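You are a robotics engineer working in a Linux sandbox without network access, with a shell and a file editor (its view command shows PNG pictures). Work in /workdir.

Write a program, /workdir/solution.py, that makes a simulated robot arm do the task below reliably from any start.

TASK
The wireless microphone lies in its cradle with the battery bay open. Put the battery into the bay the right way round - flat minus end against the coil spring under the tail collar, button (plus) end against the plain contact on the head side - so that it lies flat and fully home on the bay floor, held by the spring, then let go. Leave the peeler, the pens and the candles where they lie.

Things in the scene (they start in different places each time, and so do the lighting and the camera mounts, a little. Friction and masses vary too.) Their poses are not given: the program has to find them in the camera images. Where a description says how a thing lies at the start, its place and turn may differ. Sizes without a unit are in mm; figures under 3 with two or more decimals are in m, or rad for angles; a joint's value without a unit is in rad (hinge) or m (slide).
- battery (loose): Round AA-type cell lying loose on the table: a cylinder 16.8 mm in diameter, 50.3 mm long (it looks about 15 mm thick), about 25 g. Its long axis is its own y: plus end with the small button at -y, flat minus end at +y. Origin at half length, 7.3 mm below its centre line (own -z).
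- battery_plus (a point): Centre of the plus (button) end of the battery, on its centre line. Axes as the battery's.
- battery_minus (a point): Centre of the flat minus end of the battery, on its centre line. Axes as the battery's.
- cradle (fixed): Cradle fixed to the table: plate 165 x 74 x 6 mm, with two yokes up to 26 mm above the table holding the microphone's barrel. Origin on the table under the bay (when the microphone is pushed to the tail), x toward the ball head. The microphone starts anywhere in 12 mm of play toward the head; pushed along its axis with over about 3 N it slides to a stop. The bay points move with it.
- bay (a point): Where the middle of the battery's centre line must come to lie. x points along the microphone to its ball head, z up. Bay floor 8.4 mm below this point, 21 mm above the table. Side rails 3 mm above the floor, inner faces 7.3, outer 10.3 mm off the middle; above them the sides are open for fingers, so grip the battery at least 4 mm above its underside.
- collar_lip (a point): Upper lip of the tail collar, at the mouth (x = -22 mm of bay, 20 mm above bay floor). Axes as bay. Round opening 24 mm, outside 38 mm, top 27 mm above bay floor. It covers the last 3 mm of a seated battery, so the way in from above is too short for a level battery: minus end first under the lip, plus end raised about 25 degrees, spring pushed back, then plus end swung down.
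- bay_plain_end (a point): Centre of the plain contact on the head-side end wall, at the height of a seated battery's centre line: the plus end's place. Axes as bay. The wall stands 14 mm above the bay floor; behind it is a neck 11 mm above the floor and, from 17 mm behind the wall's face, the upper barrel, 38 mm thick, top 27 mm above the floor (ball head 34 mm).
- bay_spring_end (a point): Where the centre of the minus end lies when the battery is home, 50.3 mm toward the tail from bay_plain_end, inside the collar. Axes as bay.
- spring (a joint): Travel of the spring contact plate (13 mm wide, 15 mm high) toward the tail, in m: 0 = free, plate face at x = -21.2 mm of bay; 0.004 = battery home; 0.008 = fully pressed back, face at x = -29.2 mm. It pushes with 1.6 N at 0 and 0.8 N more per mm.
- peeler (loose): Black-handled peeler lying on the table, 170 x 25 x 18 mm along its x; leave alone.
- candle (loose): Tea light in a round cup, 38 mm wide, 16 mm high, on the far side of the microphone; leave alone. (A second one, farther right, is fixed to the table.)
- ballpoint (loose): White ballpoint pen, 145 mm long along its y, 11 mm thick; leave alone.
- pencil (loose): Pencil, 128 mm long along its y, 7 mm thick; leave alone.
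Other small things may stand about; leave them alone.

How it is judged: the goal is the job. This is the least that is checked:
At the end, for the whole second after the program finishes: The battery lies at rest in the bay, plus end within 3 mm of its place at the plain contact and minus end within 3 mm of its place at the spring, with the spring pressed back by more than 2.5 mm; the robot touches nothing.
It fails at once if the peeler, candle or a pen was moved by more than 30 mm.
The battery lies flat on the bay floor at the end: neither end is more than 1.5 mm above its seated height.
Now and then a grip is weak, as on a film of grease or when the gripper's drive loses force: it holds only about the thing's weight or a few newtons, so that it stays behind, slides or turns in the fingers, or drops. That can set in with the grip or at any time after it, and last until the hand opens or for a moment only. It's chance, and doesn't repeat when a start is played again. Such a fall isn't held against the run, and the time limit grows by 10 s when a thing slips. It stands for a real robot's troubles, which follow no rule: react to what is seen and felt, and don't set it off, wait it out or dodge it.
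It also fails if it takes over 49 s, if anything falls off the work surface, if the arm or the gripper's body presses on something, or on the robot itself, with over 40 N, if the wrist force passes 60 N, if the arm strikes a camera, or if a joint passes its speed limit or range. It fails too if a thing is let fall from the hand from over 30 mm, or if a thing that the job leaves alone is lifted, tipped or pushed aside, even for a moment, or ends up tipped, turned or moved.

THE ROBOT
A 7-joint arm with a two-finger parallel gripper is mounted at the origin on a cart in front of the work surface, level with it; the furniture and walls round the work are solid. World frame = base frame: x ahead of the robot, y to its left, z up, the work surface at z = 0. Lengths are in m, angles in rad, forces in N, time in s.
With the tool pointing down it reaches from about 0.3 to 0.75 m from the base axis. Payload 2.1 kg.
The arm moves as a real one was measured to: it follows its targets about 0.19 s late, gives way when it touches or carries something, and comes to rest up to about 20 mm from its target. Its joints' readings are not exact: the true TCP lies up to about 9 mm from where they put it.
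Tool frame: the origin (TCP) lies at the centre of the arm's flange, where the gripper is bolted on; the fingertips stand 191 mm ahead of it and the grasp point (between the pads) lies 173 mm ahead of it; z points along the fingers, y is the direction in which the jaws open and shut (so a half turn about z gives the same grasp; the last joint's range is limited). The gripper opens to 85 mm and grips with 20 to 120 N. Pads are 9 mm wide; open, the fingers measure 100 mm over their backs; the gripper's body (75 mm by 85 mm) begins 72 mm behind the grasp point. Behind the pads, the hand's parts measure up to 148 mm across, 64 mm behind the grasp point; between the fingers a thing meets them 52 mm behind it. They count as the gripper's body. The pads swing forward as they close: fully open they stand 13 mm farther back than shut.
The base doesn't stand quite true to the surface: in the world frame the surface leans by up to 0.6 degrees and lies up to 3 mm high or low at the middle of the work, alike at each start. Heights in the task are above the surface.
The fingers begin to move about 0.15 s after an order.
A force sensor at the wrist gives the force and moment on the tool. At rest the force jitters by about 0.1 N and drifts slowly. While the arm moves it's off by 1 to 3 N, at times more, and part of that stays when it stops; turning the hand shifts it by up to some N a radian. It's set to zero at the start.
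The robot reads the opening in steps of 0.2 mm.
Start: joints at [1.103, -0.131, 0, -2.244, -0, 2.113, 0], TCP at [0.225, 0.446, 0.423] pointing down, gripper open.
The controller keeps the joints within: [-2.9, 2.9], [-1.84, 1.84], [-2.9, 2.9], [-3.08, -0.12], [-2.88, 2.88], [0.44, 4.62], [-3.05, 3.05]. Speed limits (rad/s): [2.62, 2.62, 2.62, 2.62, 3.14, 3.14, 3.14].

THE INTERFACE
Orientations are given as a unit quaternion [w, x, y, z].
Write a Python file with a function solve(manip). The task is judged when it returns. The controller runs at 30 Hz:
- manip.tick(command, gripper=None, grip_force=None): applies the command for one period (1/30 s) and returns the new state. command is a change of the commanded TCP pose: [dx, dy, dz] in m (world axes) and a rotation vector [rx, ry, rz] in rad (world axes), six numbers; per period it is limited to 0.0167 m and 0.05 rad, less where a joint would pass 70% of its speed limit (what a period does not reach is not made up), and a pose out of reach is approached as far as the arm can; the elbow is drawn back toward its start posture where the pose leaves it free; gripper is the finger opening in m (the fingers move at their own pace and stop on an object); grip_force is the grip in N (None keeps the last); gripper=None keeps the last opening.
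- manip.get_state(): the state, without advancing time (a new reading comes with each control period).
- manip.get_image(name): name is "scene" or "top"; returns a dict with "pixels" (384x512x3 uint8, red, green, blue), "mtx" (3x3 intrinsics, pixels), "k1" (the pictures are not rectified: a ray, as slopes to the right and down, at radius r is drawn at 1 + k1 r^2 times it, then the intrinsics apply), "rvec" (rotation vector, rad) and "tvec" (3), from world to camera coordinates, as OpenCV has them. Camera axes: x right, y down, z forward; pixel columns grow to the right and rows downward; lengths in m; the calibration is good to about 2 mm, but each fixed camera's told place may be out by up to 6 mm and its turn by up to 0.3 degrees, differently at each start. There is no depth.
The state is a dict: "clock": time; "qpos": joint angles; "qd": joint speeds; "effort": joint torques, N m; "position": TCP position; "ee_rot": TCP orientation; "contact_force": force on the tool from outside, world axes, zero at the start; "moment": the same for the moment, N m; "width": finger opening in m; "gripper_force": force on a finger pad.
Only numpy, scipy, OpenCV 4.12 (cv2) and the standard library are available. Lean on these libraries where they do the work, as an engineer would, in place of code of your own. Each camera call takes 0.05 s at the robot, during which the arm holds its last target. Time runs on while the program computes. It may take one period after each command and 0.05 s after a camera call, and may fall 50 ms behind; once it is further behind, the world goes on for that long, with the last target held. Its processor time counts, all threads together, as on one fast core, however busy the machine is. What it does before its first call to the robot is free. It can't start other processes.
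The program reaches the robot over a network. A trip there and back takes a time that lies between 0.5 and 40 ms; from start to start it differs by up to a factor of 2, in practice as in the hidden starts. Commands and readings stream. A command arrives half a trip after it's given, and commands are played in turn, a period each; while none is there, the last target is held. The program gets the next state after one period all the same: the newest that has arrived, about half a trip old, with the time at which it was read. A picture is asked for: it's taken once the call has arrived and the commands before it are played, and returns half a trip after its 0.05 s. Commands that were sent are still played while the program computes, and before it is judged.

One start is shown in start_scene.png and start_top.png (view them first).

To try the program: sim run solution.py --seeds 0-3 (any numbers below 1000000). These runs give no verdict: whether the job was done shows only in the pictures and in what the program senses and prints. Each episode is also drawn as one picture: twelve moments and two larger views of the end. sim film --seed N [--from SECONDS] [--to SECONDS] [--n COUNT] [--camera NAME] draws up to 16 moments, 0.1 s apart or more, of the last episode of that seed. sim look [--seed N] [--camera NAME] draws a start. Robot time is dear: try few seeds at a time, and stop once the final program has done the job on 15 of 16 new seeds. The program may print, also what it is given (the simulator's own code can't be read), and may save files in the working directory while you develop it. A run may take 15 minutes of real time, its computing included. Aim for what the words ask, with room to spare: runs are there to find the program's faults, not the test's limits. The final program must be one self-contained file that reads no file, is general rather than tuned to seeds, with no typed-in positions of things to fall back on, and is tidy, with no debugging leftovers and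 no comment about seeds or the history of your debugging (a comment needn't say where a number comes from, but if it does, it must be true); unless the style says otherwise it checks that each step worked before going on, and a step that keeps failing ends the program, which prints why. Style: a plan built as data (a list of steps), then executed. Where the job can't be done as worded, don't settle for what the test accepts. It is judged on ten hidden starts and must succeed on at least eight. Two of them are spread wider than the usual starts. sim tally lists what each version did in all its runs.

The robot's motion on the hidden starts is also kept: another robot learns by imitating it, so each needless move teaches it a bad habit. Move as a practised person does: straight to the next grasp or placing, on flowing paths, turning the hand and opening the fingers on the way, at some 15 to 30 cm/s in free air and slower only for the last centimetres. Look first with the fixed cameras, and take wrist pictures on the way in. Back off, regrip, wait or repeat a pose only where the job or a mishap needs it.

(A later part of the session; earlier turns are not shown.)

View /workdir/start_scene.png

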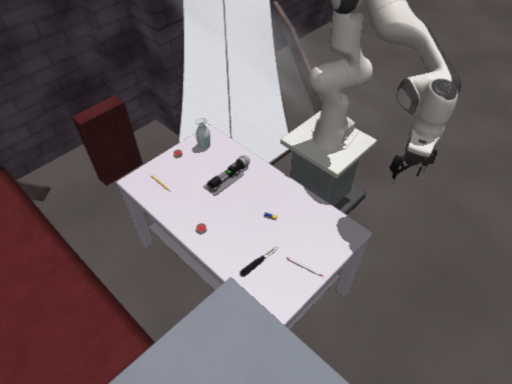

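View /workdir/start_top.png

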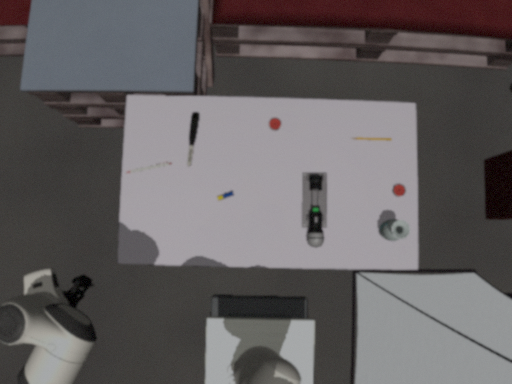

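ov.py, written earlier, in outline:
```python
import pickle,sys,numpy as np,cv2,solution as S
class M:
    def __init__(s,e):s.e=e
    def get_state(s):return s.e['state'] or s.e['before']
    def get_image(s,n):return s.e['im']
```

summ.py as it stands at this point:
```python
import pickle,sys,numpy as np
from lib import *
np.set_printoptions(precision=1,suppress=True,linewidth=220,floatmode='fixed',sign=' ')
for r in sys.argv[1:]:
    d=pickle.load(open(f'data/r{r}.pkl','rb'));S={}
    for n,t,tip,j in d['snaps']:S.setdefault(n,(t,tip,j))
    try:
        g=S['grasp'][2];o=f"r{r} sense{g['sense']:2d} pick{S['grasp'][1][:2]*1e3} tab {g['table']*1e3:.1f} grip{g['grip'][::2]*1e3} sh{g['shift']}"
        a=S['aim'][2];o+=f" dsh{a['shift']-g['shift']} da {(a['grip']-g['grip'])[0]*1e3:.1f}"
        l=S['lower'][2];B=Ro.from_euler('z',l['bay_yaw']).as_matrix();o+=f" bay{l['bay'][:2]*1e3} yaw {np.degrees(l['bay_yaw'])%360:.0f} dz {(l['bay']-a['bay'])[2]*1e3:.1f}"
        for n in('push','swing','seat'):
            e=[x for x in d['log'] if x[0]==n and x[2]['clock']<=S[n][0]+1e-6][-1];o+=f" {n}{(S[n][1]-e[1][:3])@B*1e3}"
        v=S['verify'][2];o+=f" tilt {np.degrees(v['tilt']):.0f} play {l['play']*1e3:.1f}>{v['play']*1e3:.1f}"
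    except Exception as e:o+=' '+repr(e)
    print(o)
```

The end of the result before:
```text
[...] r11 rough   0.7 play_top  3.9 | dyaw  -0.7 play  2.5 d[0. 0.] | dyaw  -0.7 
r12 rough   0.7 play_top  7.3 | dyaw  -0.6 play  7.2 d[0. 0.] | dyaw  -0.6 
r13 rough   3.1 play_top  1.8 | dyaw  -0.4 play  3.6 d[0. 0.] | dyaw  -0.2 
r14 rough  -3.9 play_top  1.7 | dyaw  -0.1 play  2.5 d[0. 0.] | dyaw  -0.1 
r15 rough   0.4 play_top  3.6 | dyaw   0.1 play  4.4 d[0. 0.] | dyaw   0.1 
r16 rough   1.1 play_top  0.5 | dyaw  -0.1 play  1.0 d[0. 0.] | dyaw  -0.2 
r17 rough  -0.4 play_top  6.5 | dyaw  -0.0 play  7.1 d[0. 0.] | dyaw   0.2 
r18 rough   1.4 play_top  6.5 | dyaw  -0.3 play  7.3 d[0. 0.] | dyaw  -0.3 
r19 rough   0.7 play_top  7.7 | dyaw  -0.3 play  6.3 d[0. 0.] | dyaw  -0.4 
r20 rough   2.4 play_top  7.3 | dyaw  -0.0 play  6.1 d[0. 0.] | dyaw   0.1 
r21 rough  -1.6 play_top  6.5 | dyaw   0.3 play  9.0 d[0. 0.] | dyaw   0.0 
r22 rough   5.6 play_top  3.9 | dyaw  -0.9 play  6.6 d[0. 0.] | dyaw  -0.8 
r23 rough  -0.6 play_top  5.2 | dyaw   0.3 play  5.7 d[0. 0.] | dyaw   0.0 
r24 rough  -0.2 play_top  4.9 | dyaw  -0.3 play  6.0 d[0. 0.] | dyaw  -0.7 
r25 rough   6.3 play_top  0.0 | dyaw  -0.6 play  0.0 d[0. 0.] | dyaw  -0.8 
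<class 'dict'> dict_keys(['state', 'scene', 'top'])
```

```bash
cd /workdir && echo "{'hook':'drop_over'}" > opts.txt && sim run dev.py --seeds 14; echo '{}' > opts.txt
python3 - <<'E'
import pickle,glob,numpy as np,cv2,solution as S
from ov import M
o=[]
for r in [1,2,3,4,5,6,7,8,9,12,13,14,15,16,17,18,20,21,22,23,24,25]:
    d=pickle.load(open(f'data/r{r}.pkl','rb'));v=S.View(M(d['ims'][1]),'scene');im=d['ims'][1]['im']['pixels'].copy()
    P=np.array([l[1][:3] for l in d['log']]);cv2.polylines(im,[v.project(P).astype(np.int32)],False,(255,0,0),1)
    o.append(im[40:300,90:430])
o+=[o[0]*0]*(-len(o)%5)
cv2.imwrite('/tmp/m.png',np.vstack([np.hstack(o[i:i+5]) for i in range(0,len(o),5)])[...,::-1])
E
```

View /tmp/m.png

```text
seed 14: ran (21.19 s, 0.38 s of it while the program computed)
  peaks (forces smoothed over 0.04 s; joint_speed as a share of its limit): {'wrist_N': 15.92, 'joint_speed': 0.51}
  printed:
    could not carry it over the bay: the grip went weak
    could not put the battery down: the battery dropped
    the battery is home
    r26 survey:0.1 reach:2.7 grasp:4.5 carry:7.8 put_down:8.1 clear_view:9.0 find_again:9.4 reach:11.2 grasp:13.1 carry:14.9 aim:15.0 lower:15.9 push:17.0 swing:18.0 seat:18.8 release:19.8 verify:19.8
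seed 14 drawn, picture: /workdir/pics/film_41_14.png
1 run
```

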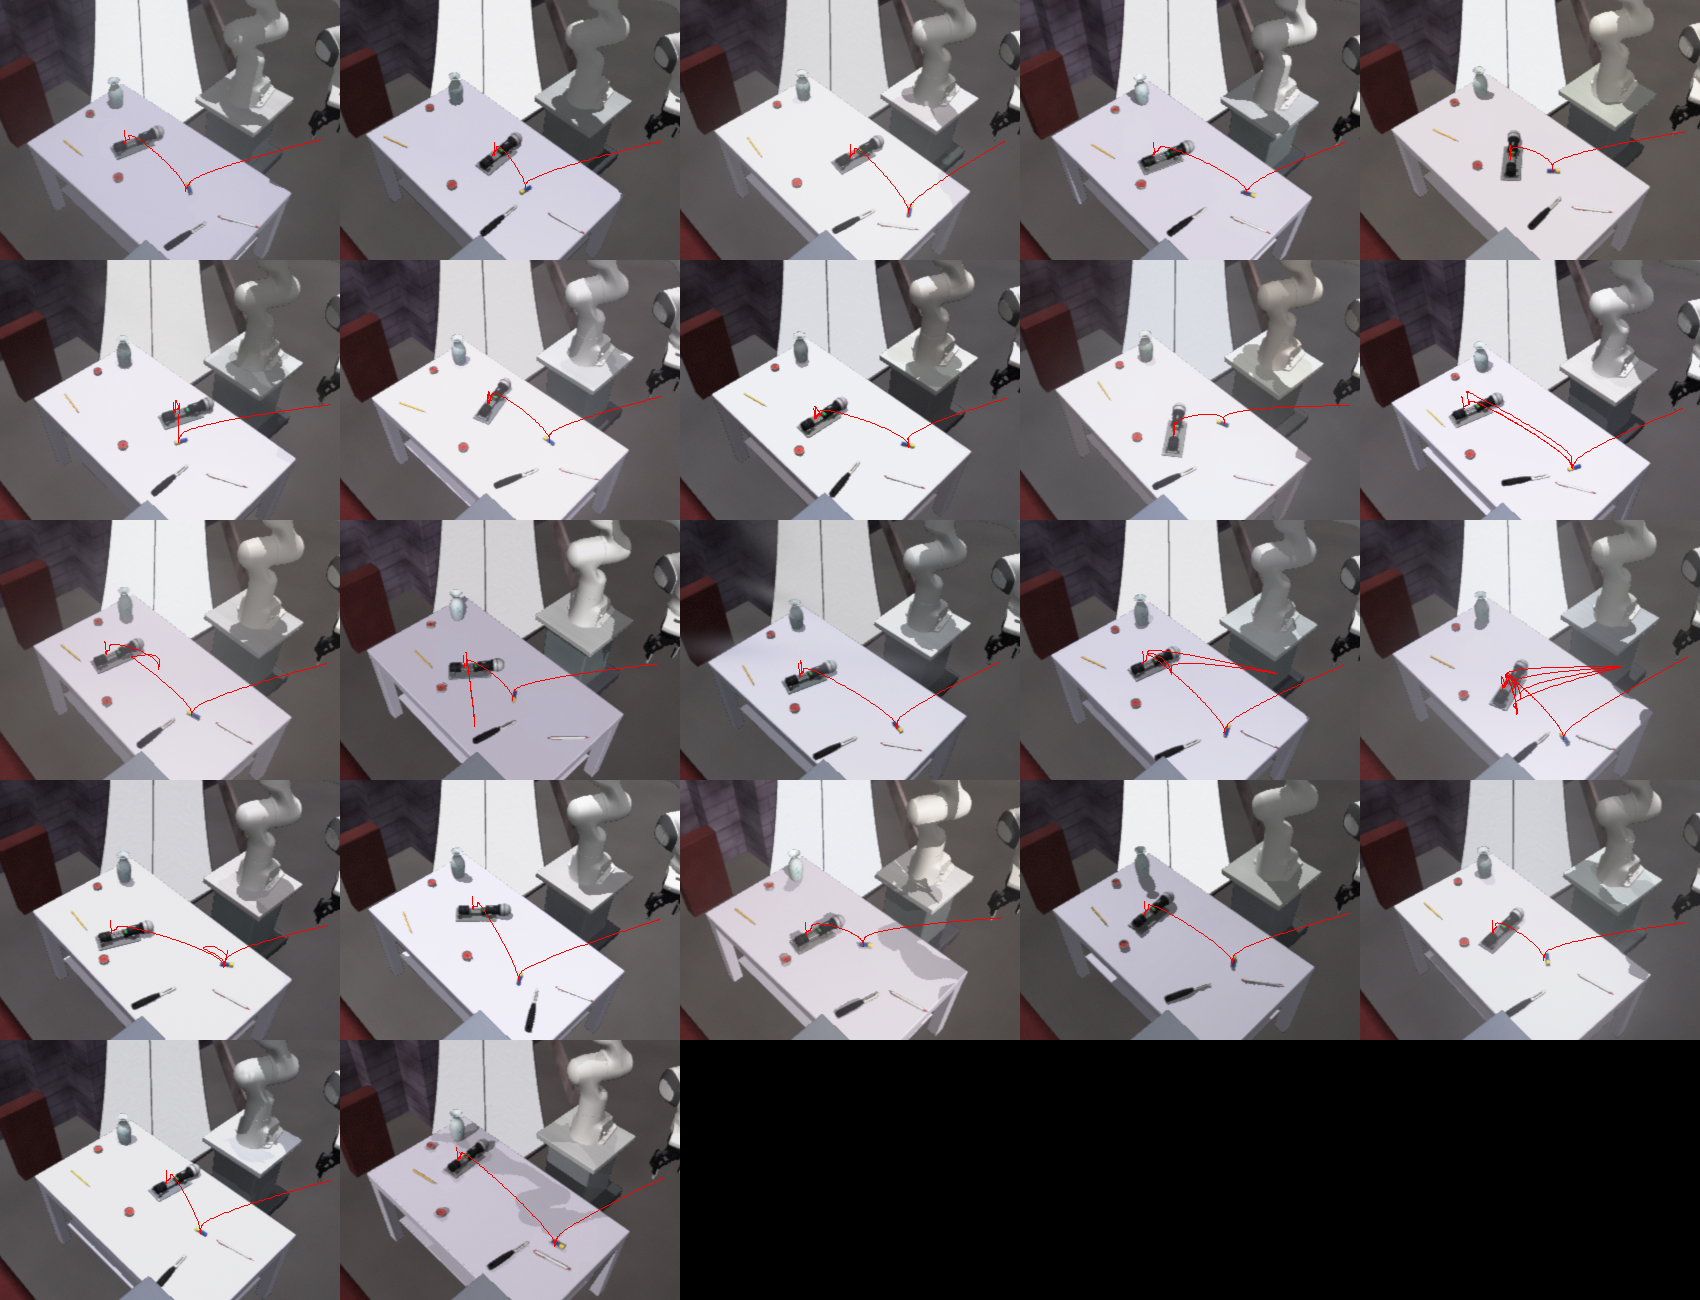

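```bash
cd /workdir && sim run solution.py --seeds 100-103
```

```text
seed 100: ran (12.52 s, 0.31 s of it while the program computed)
  peaks (forces smoothed over 0.04 s; joint_speed as a share of its limit): {'wrist_N': 16.02, 'joint_speed': 0.35}
  printed:
    the battery is home
seed 101: ran (12.6 s, 0.36 s of it while the program computed)
  peaks (forces smoothed over 0.04 s; joint_speed as a share of its limit): {'wrist_N': 15.28, 'joint_speed': 0.4}
  printed:
    the battery is home
seed 102: ran (12.82 s, 0.33 s of it while the program computed)
  peaks (forces smoothed over 0.04 s; joint_speed as a share of its limit): {'wrist_N': 15.19, 'joint_speed': 0.31}
  printed:
    the battery is home
seed 103: ran (13.19 s, 0.31 s of it while the program computed)
  peaks (forces smoothed over 0.04 s; joint_speed as a share of its limit): {'wrist_N': 14.62, 'joint_speed': 0.41}
  printed:
    the battery is home
seed 100 drawn, picture: /workdir/pics/film_45_100.png
seed 101 drawn, picture: /workdir/pics/film_45_101.png
seed 102 drawn, picture: /workdir/pics/film_45_102.png
seed 103 drawn, picture: /workdir/pics/film_45_103.png
4 run
```

View /workdir/pics/film_45_100.png

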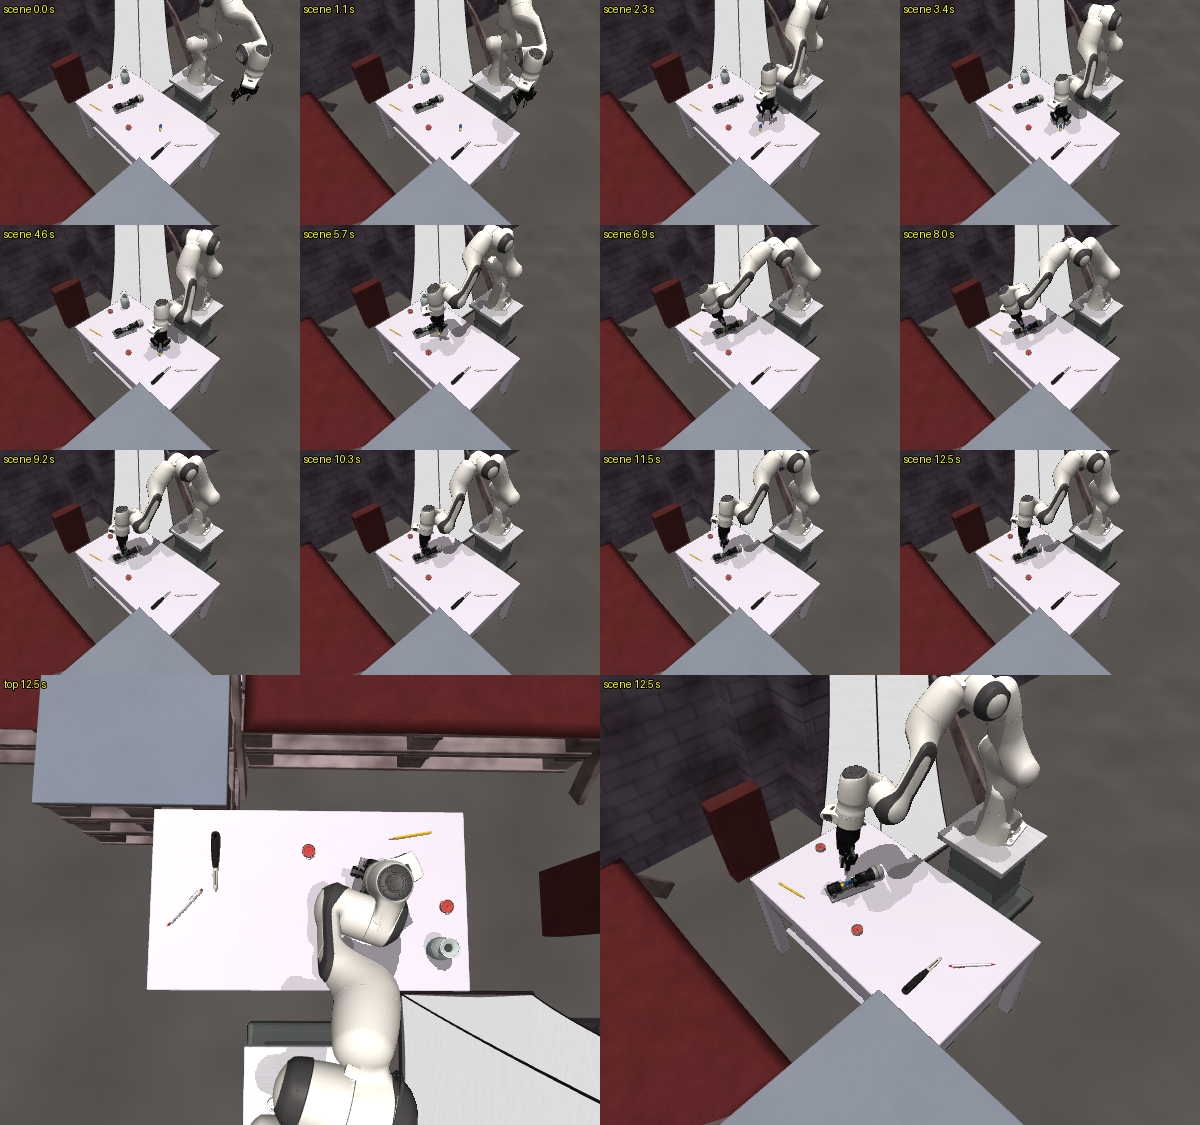

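```bash
cd /workdir && sim run solution.py --seeds 104-109
```

```text
seed 104: ran (12.47 s, 0.32 s of it while the program computed)
  peaks (forces smoothed over 0.04 s; joint_speed as a share of its limit): {'wrist_N': 14.55, 'joint_speed': 0.4}
  printed:
    the battery is home
seed 105: ran (12.67 s, 0.35 s of it while the program computed)
  peaks (forces smoothed over 0.04 s; joint_speed as a share of its limit): {'wrist_N': 15.39, 'joint_speed': 0.49}
  printed:
    the battery is home
seed 106: ran (12.39 s, 0.36 s of it while the program computed)
  peaks (forces smoothed over 0.04 s; joint_speed as a share of its limit): {'wrist_N': 15.9, 'joint_speed': 0.57}
  printed:
    the battery is home
seed 107: ran (17.94 s, 0.35 s of it while the program computed)
  peaks (forces smoothed over 0.04 s; joint_speed as a share of its limit): {'wrist_N': 15.75, 'joint_speed': 0.6}
  printed:
    could not press the battery home: the battery did not go down to the floor
    could not see that the battery is home: the battery has not been pressed home
    the battery is home
seed 108: ran (12.29 s, 0.3 s of it while the program computed)
  peaks (forces smoothed over 0.04 s; joint_speed as a share of its limit): {'wrist_N': 14.87, 'joint_speed': 0.31}
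  printed:
    the battery is home
seed 109: ran (12.76 s, 0.4 s of it while the program computed)
  peaks (forces smoothed over 0.04 s; joint_speed as a share of its limit): {'wrist_N': 15.36, 'joint_speed': 0.65}
  printed:
    the battery is home
seed 104 drawn, picture: /workdir/pics/film_51_104.png
seed 105 drawn, picture: /workdir/pics/film_51_105.png
seed 106 drawn, picture: /workdir/pics/film_51_106.png
seed 107 drawn, picture: /workdir/pics/film_51_107.png
seed 108 drawn, picture: /workdir/pics/film_51_108.png
seed 109 drawn, picture: /workdir/pics/film_51_109.png
6 run
```

```bash
cd /workdir && sim film --seed 107 --from 6.5 --to 17.9 --n 16 --camera scene
```

View /workdir/pics/film_51_107.png

```text
picture: /workdir/pics/part_1_107.png
```

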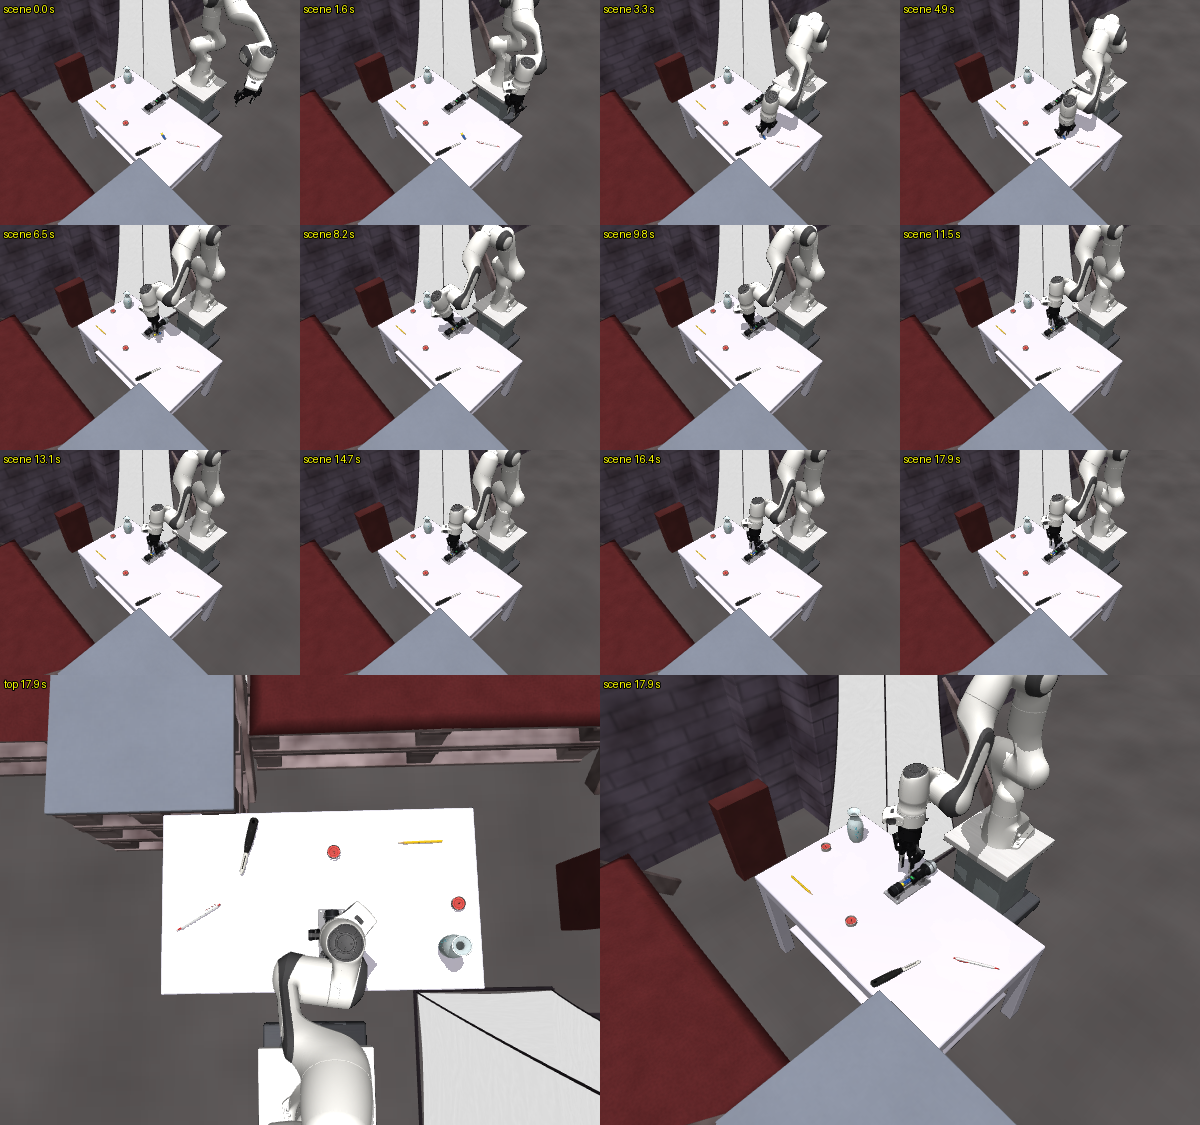

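```bash
cd /workdir && sim run dev.py --seeds 107; python3 summ.py 20 21 22 23 24 26 27; cat show.py; python3 show.py 27 2 lower push swing seat
```

```text
seed 107: ran (13.31 s, 0.38 s of it while the program computed)
  peaks (forces smoothed over 0.04 s; joint_speed as a share of its limit): {'wrist_N': 15.97, 'joint_speed': 0.6}
  printed:
    the battery is home
    r27 survey:0.1 reach:3.3 grasp:5.2 carry:7.2 aim:7.3 lower:8.2 push:9.2 swing:10.2 seat:11.0 release:11.9 verify:12.0
seed 107 drawn, picture: /workdir/pics/film_52_107.png
1 run
r20 sense 1 pick[ 621.5  201.3] tab 5.4 grip[ 3.9 -2.9] sh[ 0.4  0.1] dsh[ 0.6  1.4] da 2.0 bay[ 523.6 -151.2] yaw 138 dz 0.5 push[-4.9 -0.9  1.3] swing[-2.5 -4.4  2.0] seat[-1.4 -3.8  0.4] tilt 0 play 6.1>0.0
r21 sense-1 pick[ 489.0   98.4] tab 5.4 grip[ 0.7 -2.3] sh[ 1.5  0.0] dsh[ 1.3  1.6] da -2.5 bay[606.1 -73.9] yaw 170 dz -0.2 push[-2.2 -1.4  0.8] swing[-1.5 -4.2  1.8] seat[-0.9 -4.5  0.1] tilt 0 play 9.4>1.0
r22 sense 1 pick[ 504.4  218.3] tab 5.7 grip[ 3.8 -2.4] sh[ 0.6 -0.7] dsh[ 0.9  0.8] da 0.9 bay[ 580.3 -162.0] yaw 185 dz 0.5 push[ 0.6  0.4  0.6] swing[ 1.2 -1.5  1.5] seat[ 1.9 -0.7 -0.3] tilt 0 play 6.7>3.0
r23 sense-1 pick[ 544.1  142.4] tab 5.6 grip[-0.5 -1.9] sh[ 3.1 -0.4] dsh[ 0.5  1.0] da -1.1 bay[605.6 -63.3] yaw 191 dz -0.2 push[-2.3 -0.0  0.6] swing[-1.9 -2.4  2.1] seat[-0.9 -1.7 -0.0] tilt 2 play 5.8>0.0
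r24 sense-1 pick[ 546.2  194.3] tab 5.6 grip[ 0.3 -2.2] sh[ 0.9 -0.1] dsh[ 0.5  0.8] da 0.6 bay[472.4 -46.2] yaw 172 dz -0.4 push[-4.3 -1.1  0.9] swing[-3.3 -4.2  1.7] seat[-2.3 -4.5  0.6] tilt 0 play 6.0>1.0
r26 sense 1 pick[ 626.0  293.2] tab 5.7 grip[ 2.4 -3.0] sh[ 1.3  1.0] dsh[ 1.1  1.7] da -2.2 bay[624.7  -0.7] yaw 200 dz 0.3 push[-7.7 -1.5  1.2] swing[-6.1 -3.7  5.2] seat[-5.9 -3.7  1.0] tilt 10 play 7.1>1.0
r27 sense-1 pick[ 593.4  182.3] tab 5.5 grip[ 0.5 -2.4] sh[-0.7  0.6] dsh[ 0.6  0.5] da -0.8 bay[458.5 -55.8] yaw 179 dz 0.6 push[-3.0  1.2  0.5] swing[-1.9 -1.1  1.1] seat[-1.5 -1.5 -0.0] tilt 6 play 4.7>0.0
import pickle,sys,numpy as np
from lib import *
np.set_printoptions(precision=1,suppress=True,linewidth=220,floatmode='fixed')
d=pickle.load(open(f'data/r{sys.argv[1]}.pkl','rb'));stride=int(sys.argv[2]);only=sys.argv[3:]
J=[s for s in d['snaps'] if 'bay' in s[3]][-1][3];Rb=Ro.from_euler('z',J['bay_yaw']).as_matrix();L=d['log']
for i,(n,pose,s,c,f0) in enumerate(L):
    if i%stride or (only and n not in only):continue
    R=Rq(s['ee_rot']);tip=s['position']+.191*R[:,2];ref=L[max(i-3,0)][1];Rr=Ro.from_euler('xyz',[np.pi,ref[4],ref[3]]).as_matrix()
    b=n not in('reach','grasp');B=Rb if b else np.eye(3)
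    print('%5.2f %-7s'%(s['clock'],n),(tip-b*J['bay'])@B*1e3,'err',(tip-ref[:3])@B*1e3,np.degrees(Ro.from_matrix(R@Rr.T).as_rotvec()@B),'F',(s['contact_force']-f0)@B,'w%.1f g%.0f'%(s['width']*1e3,s['gripper_force']))
for n,t,tip,j in d['snaps']:print(n,'%.1f'%t,{k:(np.round(j[k]*m,2).tolist()) for k,m in(('shift',1),('table',1e3),('bay',1e3),('grip',1e3),('lean',57.3),('play',1e3),('tilt',57.3),('share',1)) if k in j})
 7.40 lower   [13.5 -2.3 33.3] err [-2.1 -0.4 -1.3] [-0.1  0.4 -0.3] F [0.2 0.8 0.3] w10.7 g80
 7.47 lower   [13.3 -2.2 33.5] err [-2.3 -0.4 -0.8] [-0.1  0.4 -0.4] F [-0.1  0.5  0.8] w10.7 g80
 7.53 lower   [13.3 -2.1 33.4] err [-2.2 -0.3 -0.5] [-0.1  0.4 -0.3] F [-0.2  0.7  0.9] w10.7 g80
 7.60 lower   [13.7 -1.9 32.3] err [-1.8 -0.2  1.1] [-0.1  0.3 -0.3] F [0.0 0.9 1.8] w10.7 g80
 7.67 lower   [13.4 -1.9 28.3] err [-1.9 -0.2  2.3] [-0.1  0.4 -0.3] F [-0.4  0.3  1.4] w10.7 g80
 7.73 lower   [13.7 -1.9 22.7] err [-1.6 -0.3  2.5] [-0.1  0.4 -0.3] F [-0.5  0.4  0.3] w10.7 g80
 7.80 lower   [14.5 -2.0 17.7] err [-0.7 -0.5  1.7] [-0.1  0.2 -0.2] F [ 0.0  1.3 -0.2] w10.7 g80
 7.87 lower   [15.1 -2.0 14.3] err [-0.1 -0.5  0.6] [-0.1  0.1 -0.2] F [-0.4  1.0  0.6] w10.7 g80
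 7.93 lower   [14.9 -1.6 12.0] err [-0.3 -0.6 -0.2] [-0.1  0.1 -0.2] F [-0.6  0.4  0.4] w10.7 g80
 8.00 lower   [14.6 -0.8 10.3] err [-0.6 -0.8 -0.4] [-0.0  0.2 -0.2] F [-0.2  0.8  2.0] w10.7 g80
 8.07 lower   [14.3  0.3  9.3] err [-0.8 -0.7  0.0] [-0.0  0.2 -0.1] F [0.1 0.9 1.6] w10.7 g80
 8.13 lower   [14.3  1.3  8.7] err [-0.9 -0.7  0.9] [-0.0  0.2 -0.1] F [0.2 0.4 2.6] w10.7 g80
 8.20 push    [14.4  1.9  8.5] err [-0.8 -1.1  2.1] [-0.1  0.2 -0.1] F [0.2 0.4 3.4] w10.7 g80
 8.27 push    [14.4  2.3  8.4] err [-0.8 -1.8  3.4] [-0.1  0.2 -0.0] F [0.4 0.3 3.8] w10.7 g80
 8.33 push    [14.4  2.3  8.3] err [ 0.1  0.8 -0.3] [-0.1  0.2 -0.1] F [0.7 1.0 3.6] w10.7 g80
 8.40 push    [14.2  2.3  8.4] err [ 0.4  0.8 -0.1] [-0.1  0.1 -0.1] F [1.6 0.9 4.2] w10.7 g80
 8.47 push    [12.4  2.5  8.3] err [-0.3  1.0 -0.2] [-0.0  0.1 -0.1] F [1.2 1.1 4.6] w10.7 g80
 8.53 push    [9.3 2.6 8.1] err [-2.1  1.1 -0.2] [-0.0  0.3 -0.0] F [3.0 0.5 4.1] w10.7 g80
 8.60 push    [7.3 2.8 8.0] err [-2.5  1.3 -0.1] [ 0.0  0.2 -0.0] F [ 3.4 -0.3  3.7] w10.7 g80
 8.67 push    [5.6 2.8 7.9] err [-2.4  1.3 -0.1] [ 0.0  0.2 -0.0] F [ 3.2 -0.7  4.1] w10.7 g80
 8.73 push    [4.1 2.8 7.6] err [-2.1  1.3 -0.1] [0.1 0.1 0.0] F [ 3.8 -0.5  3.9] w10.7 g80
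 8.80 push    [2.3 2.8 7.6] err [-2.0  1.3  0.0] [0.1 0.1 0.0] F [4.2 0.1 4.2] w10.7 g80
 8.87 push    [0.8 2.8 7.6] err [-1.7  1.3  0.3] [ 0.1  0.1 -0.0] F [5.9 0.2 3.8] w10.7 g80
 8.93 push    [-1.4  2.7  7.6] err [-2.3  1.2  0.4] [ 0.1  0.2 -0.1] F [7.5 0.2 3.6] w10.7 g80
 9.00 push    [-3.7  2.6  7.5] err [-3.3  1.1  0.5] [ 0.1  0.3 -0.1] F [9.9 0.2 4.1] w10.7 g80
 9.07 push    [-4.9  2.7  7.4] err [-3.5  1.2  0.5] [ 0.1  0.3 -0.1] F [12.2  0.2  2.8] w10.7 g80
 9.13 push    [-5.0  2.6  7.4] err [-3.0  1.1  0.5] [ 0.1  0.1 -0.1] F [12.2  0.5  3.0] w10.7 g80
 9.20 swing   [-5.0  2.7  7.4] err [-3.0  1.2  0.6] [ 0.1  0.1 -0.1] F [12.5  0.5  2.9] w10.7 g80
 9.27 swing   [-5.0  2.6  7.4] err [-3.0  1.1  0.6] [ 0.1  0.1 -0.1] F [12.7  0.4  3.0] w10.7 g80
 9.33 swing   [-5.2  2.7  7.4] err [-3.1  1.2  0.6] [ 0.1  0.1 -0.1] F [14.0  0.3  4.7] w10.7 g80
 9.40 swing   [-5.0  2.6  6.7] err [-3.0  1.1  0.1] [ 0.1 -0.1  0.0] F [15.3  0.4  7.7] w10.7 g80
 9.47 swing   [-5.0  2.5  6.1] err [-2.9  1.0 -0.0] [-0.0 -0.1  0.0] F [14.4  0.5  7.2] w10.7 g80
 9.53 swing   [-5.0  2.3  5.9] err [-2.9  0.9  0.3] [-0.2 -0.0 -0.0] F [14.0 -0.3  4.5] w10.7 g80
 9.60 swing   [-5.0  2.2  5.4] err [-2.8  0.7  0.5] [-0.3  0.1 -0.0] F [13.5  0.1  3.2] w10.7 g80
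 9.67 swing   [-5.3  2.2  4.7] err [-3.0  0.7  0.6] [-0.3  0.2 -0.0] F [13.3  0.0  3.6] w10.7 g80
 9.73 swing   [-5.4  2.0  3.7] err [-3.0  0.6  0.6] [-0.3  0.2 -0.0] F [13.2  0.1  3.1] w10.7 g80
 9.80 swing   [-5.5  1.7  2.7] err [-2.9  0.2  0.5] [-0.2  0.2 -0.0] F [13.1  0.5  2.2] w10.7 g80
 9.87 swing   [-5.7  1.4  1.5] err [-2.7 -0.1  0.3] [-0.2  0.1 -0.0] F [13.3 -0.1  1.4] w10.7 g80
 9.93 swing   [-5.9  1.2  0.4] err [-2.6 -0.3  0.1] [-0.3  0.1 -0.1] F [12.9 -0.4  1.9] w10.7 g80
10.00 swing   [-6.0  0.9 -0.6] err [-2.5 -0.6 -0.1] [-0.3  0.0 -0.0] F [12.0 -0.2  2.6] w10.7 g80
10.07 swing   [-6.1  0.8 -1.4] err [-2.3 -0.7 -0.1] [-0.2 -0.1 -0.0] F [14.0 -0.7  6.3] w10.7 g80
10.13 swing   [-6.2  0.4 -1.3] err [-2.1 -1.1  0.6] [-0.1 -0.2 -0.0] F [12.4 -0.0  2.6] w10.7 g80
10.20 seat    [-6.2  0.4 -1.3] err [-2.0 -1.1  0.9] [-0.0 -0.2 -0.0] F [12.5 -0.3  2.8] w10.7 g80
10.27 seat    [-6.2  0.4 -1.3] err [-2.0 -1.1  1.1] [ 0.0 -0.2 -0.0] F [12.8 -1.8  3.5] w10.7 g80
10.33 seat    [-6.2  0.4 -1.4] err [-2.0 -1.1  1.0] [ 0.0 -0.1 -0.0] F [11.2 -1.4  2.0] w11.5 g70
10.40 seat    [-5.9  0.2 -1.9] err [-2.6 -1.2  0.5] [ 0.0  0.1 -0.0] F [ 8.1 -0.4  2.9] w15.1 g19
10.47 seat    [-5.3  0.0 -2.1] err [-3.2 -1.5  0.3] [ 0.0  0.2 -0.1] F [6.2 0.1 4.0] w15.1 g18
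10.53 seat    [-3.6  0.1 -2.2] err [-2.7 -1.4  0.2] [-0.0  0.2 -0.1] F [ 4.6 -0.5  5.9] w15.1 g18
10.60 seat    [-2.0  0.0 -2.4] err [-1.7 -1.5  0.0] [-0.0  0.1 -0.1] F [ 3.7 -0.1  7.6] w15.1 g19
10.67 seat    [-1.8  0.0 -2.5] err [-1.5 -1.4 -0.1] [-0.0  0.1 -0.1] F [2.1 0.2 9.1] w15.1 g19
10.73 seat    [-1.6  0.0 -2.5] err [-1.4 -1.5 -0.1] [-0.0  0.1 -0.1] F [ 1.8  0.3 10.2] w15.1 g19
10.80 seat    [-1.7 -0.0 -2.5] err [-1.4 -1.5 -0.1] [-0.0  0.1 -0.1] F [ 1.8  0.3 10.3] w15.1 g19
10.87 seat    [-1.7  0.0 -2.5] err [-1.4 -1.5 -0.1] [-0.0  0.1 -0.1] F [ 1.5  0.4 10.4] w15.1 g19
10.93 seat    [-1.6  0.0 -2.5] err [-1.4 -1.5 -0.1] [-0.0  0.0 -0.1] F [ 1.8  0.2 10.4] w15.1 g19
survey 0.1 {'shift': [-2.15, 0.75], 'table': 5.5, 'bay': [462.7, -51.96, 33.69], 'play': 4.71}
reach 3.3 {'shift': [-0.7, 0.6], 'table': 5.5, 'bay': [462.7, -51.96, 33.69], 'grip': [1.0, 0.0, -2.5], 'lean': 6.49, 'play': 4.71}
grasp 5.2 {'shift': [-0.7, 0.6], 'table': 5.49, 'bay': [462.7, -51.96, 33.69], 'grip': [0.55, -0.0, -2.41], 'lean': 6.55, 'play': 4.71}
carry 7.2 {'shift': [-0.7, 0.6], 'table': 5.49, 'bay': [458.42, -52.47, 33.62], 'grip': [0.55, -0.0, -2.41], 'lean': 6.55, 'play': 4.71}
aim 7.3 {'shift': [-0.11, 1.14], 'table': 5.49, 'bay': [458.09, -56.21, 33.62], 'grip': [-0.22, -0.0, -2.41], 'lean': 6.55, 'play': 4.71}
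lower 8.2 {'shift': [-0.11, 1.14], 'table': 5.49, 'bay': [458.49, -55.79, 34.23], 'grip': [-0.22, -0.0, -2.41], 'lean': 6.55, 'play': 4.71}
push 9.2 {'shift': [-0.11, 1.14], 'table': 5.49, 'bay': [458.49, -55.79, 34.23], 'grip': [-0.22, -0.0, -2.41], 'lean': 6.55, 'play': 4.71, 'tilt': 23.0}
swing 10.2 {'shift': [-0.11, 1.14], 'table': 5.49, 'bay': [458.49, -55.79, 34.23], 'grip': [-0.22, -0.0, -2.41], 'lean': 6.55, 'play': 4.71, 'tilt': 23.0}
seat 11.0 {'shift': [-0.11, 1.14], 'table': 5.49, 'bay': [458.49, -55.79, 34.23], 'grip': [-0.22, -0.0, -2.41], 'lean': 6.55, 'play': 4.71, 'tilt': 23.0}
release 11.9 {'shift': [-0.37, 0.94], 'table': 5.49, 'bay': [458.51, -54.3, 34.23], 'grip': [-0.22, -0.0, -2.41], 'lean': 6.55, 'play': 4.71, 'tilt': 23.0}
verify 12.0 {'shift': [-0.37, 0.94], 'table': 5.49, 'bay': [463.22, -54.38, 34.23], 'grip': [-0.22, -0.0, -2.41], 'lean': 6.55, 'play': 0.0, 'tilt': 6.0}
```

```bash
cd /workdir && sim run solution.py --seeds 110-115; sim tally
```

```text
seed 110: ran (12.81 s, 0.31 s of it while the program computed)
  peaks (forces smoothed over 0.04 s; joint_speed as a share of its limit): {'wrist_N': 14.87, 'joint_speed': 0.56}
  printed:
    the battery is home
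seed 111: ran (12.59 s, 0.39 s of it while the program computed)
  peaks (forces smoothed over 0.04 s; joint_speed as a share of its limit): {'wrist_N': 15.29, 'joint_speed': 0.45}
  printed:
    the battery is home
seed 112: ran (12.47 s, 0.32 s of it while the program computed)
  peaks (forces smoothed over 0.04 s; joint_speed as a share of its limit): {'wrist_N': 15.22, 'joint_speed': 0.33}
  printed:
    the battery is home
seed 113: ran (12.57 s, 0.38 s of it while the program computed)
  peaks (forces smoothed over 0.04 s; joint_speed as a share of its limit): {'wrist_N': 15.31, 'joint_speed': 0.34}
  printed:
    the battery is home
seed 114: ran (12.95 s, 0.32 s of it while the program computed)
  peaks (forces smoothed over 0.04 s; joint_speed as a share of its limit): {'wrist_N': 14.86, 'joint_speed': 0.34}
  printed:
    the battery is home
seed 115: ran (12.21 s, 0.4 s of it while the program computed)
  peaks (forces smoothed over 0.04 s; joint_speed as a share of its limit): {'wrist_N': 15.81, 'joint_speed': 0.3}
  printed:
    the battery is home
seed 110 drawn, picture: /workdir/pics/film_58_110.png
seed 111 drawn, picture: /workdir/pics/film_58_111.png
seed 112 drawn, picture: /workdir/pics/film_58_112.png
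seed 113 drawn, picture: /workdir/pics/film_58_113.png
seed 114 drawn, picture: /workdir/pics/film_58_114.png
seed 115 drawn, picture: /workdir/pics/film_58_115.png
6 run
version 1, grab.py: 1 runs, on seeds 0; peak wrist force 0 N, highest fall 0 mm, largest shift of a thing to be left alone 0 mm
version 2, ex1.py: 1 runs, on seeds 0; peak wrist force 6 N, highest fall 0 mm, largest shift of a thing to be left alone 0 mm
version 3, grab.py: 12 runs, on seeds 2-13; peak wrist force 0 N, highest fall 0 mm, largest shift of a thing to be left alone 0 mm
version 4, dev.py: 2 runs, on seeds 0; peak wrist force 16 N, highest fall 0 mm, largest shift of a thing to be left alone 0 mm
version 5, dev.py: 26 runs, on seeds 1-16,20-25,107; peak wrist force 24 N, highest fall 46 mm, largest shift of a thing to be left alone 0 mm
version 6, solution.py as it stands: 16 runs, on seeds 100-115; peak wrist force 16 N, highest fall 0 mm, largest shift of a thing to be left alone 0 mm
```

```bash
cd /workdir && python3 - <<'E'
import cv2,glob,numpy as np
o=[]
for s in range(100,116):
    f=sorted(glob.glob(f'pics/film_*_{s}.png'))[0];im=cv2.imread(f)[675:,600:].astype(np.float32)
    b,g,r=cv2.split(im);k=cv2.GaussianBlur(g-np.maximum(r,b),(0,0),1);k[:130]=0;k[330:]=0;k[:,:150]=0;k[:,420:]=0
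    p=cv2.minMaxLoc(k)[3];c=cv2.getRectSubPix(im,(60,60),(p[0]-5,p[1]))
    c=cv2.resize(255*(c/255)**.7,None,fx=6,fy=6,interpolation=cv2.INTER_CUBIC).clip(0,255).astype(np.uint8);cv2.putText(c,str(s),(5,25),0,.8,(0,0,255),2);o.append(c)
cv2.imwrite('/tmp/m.png',np.vstack([np.hstack(o[i:i+4]) for i in range(0,16,4)]))
E
grep -n "open(\|seed\|pickle" solution.py
```

View /tmp/m.png

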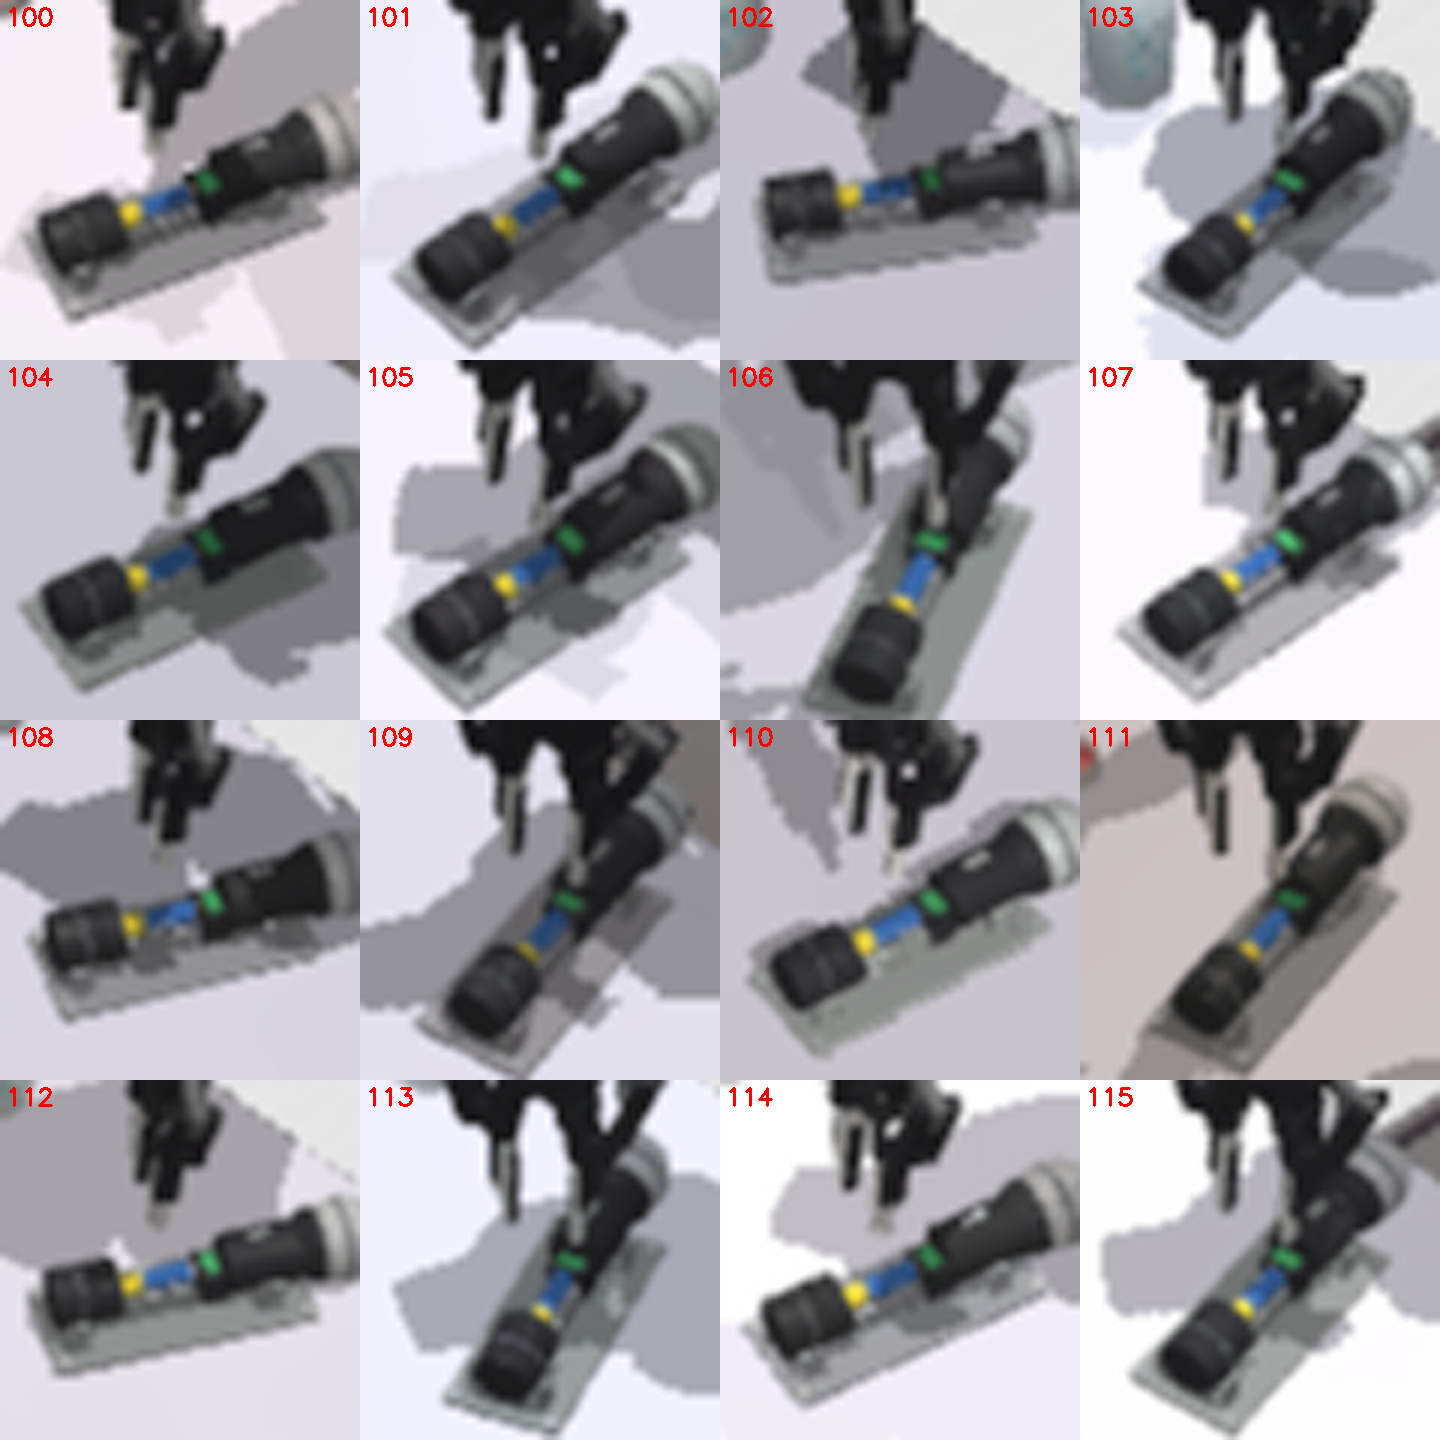

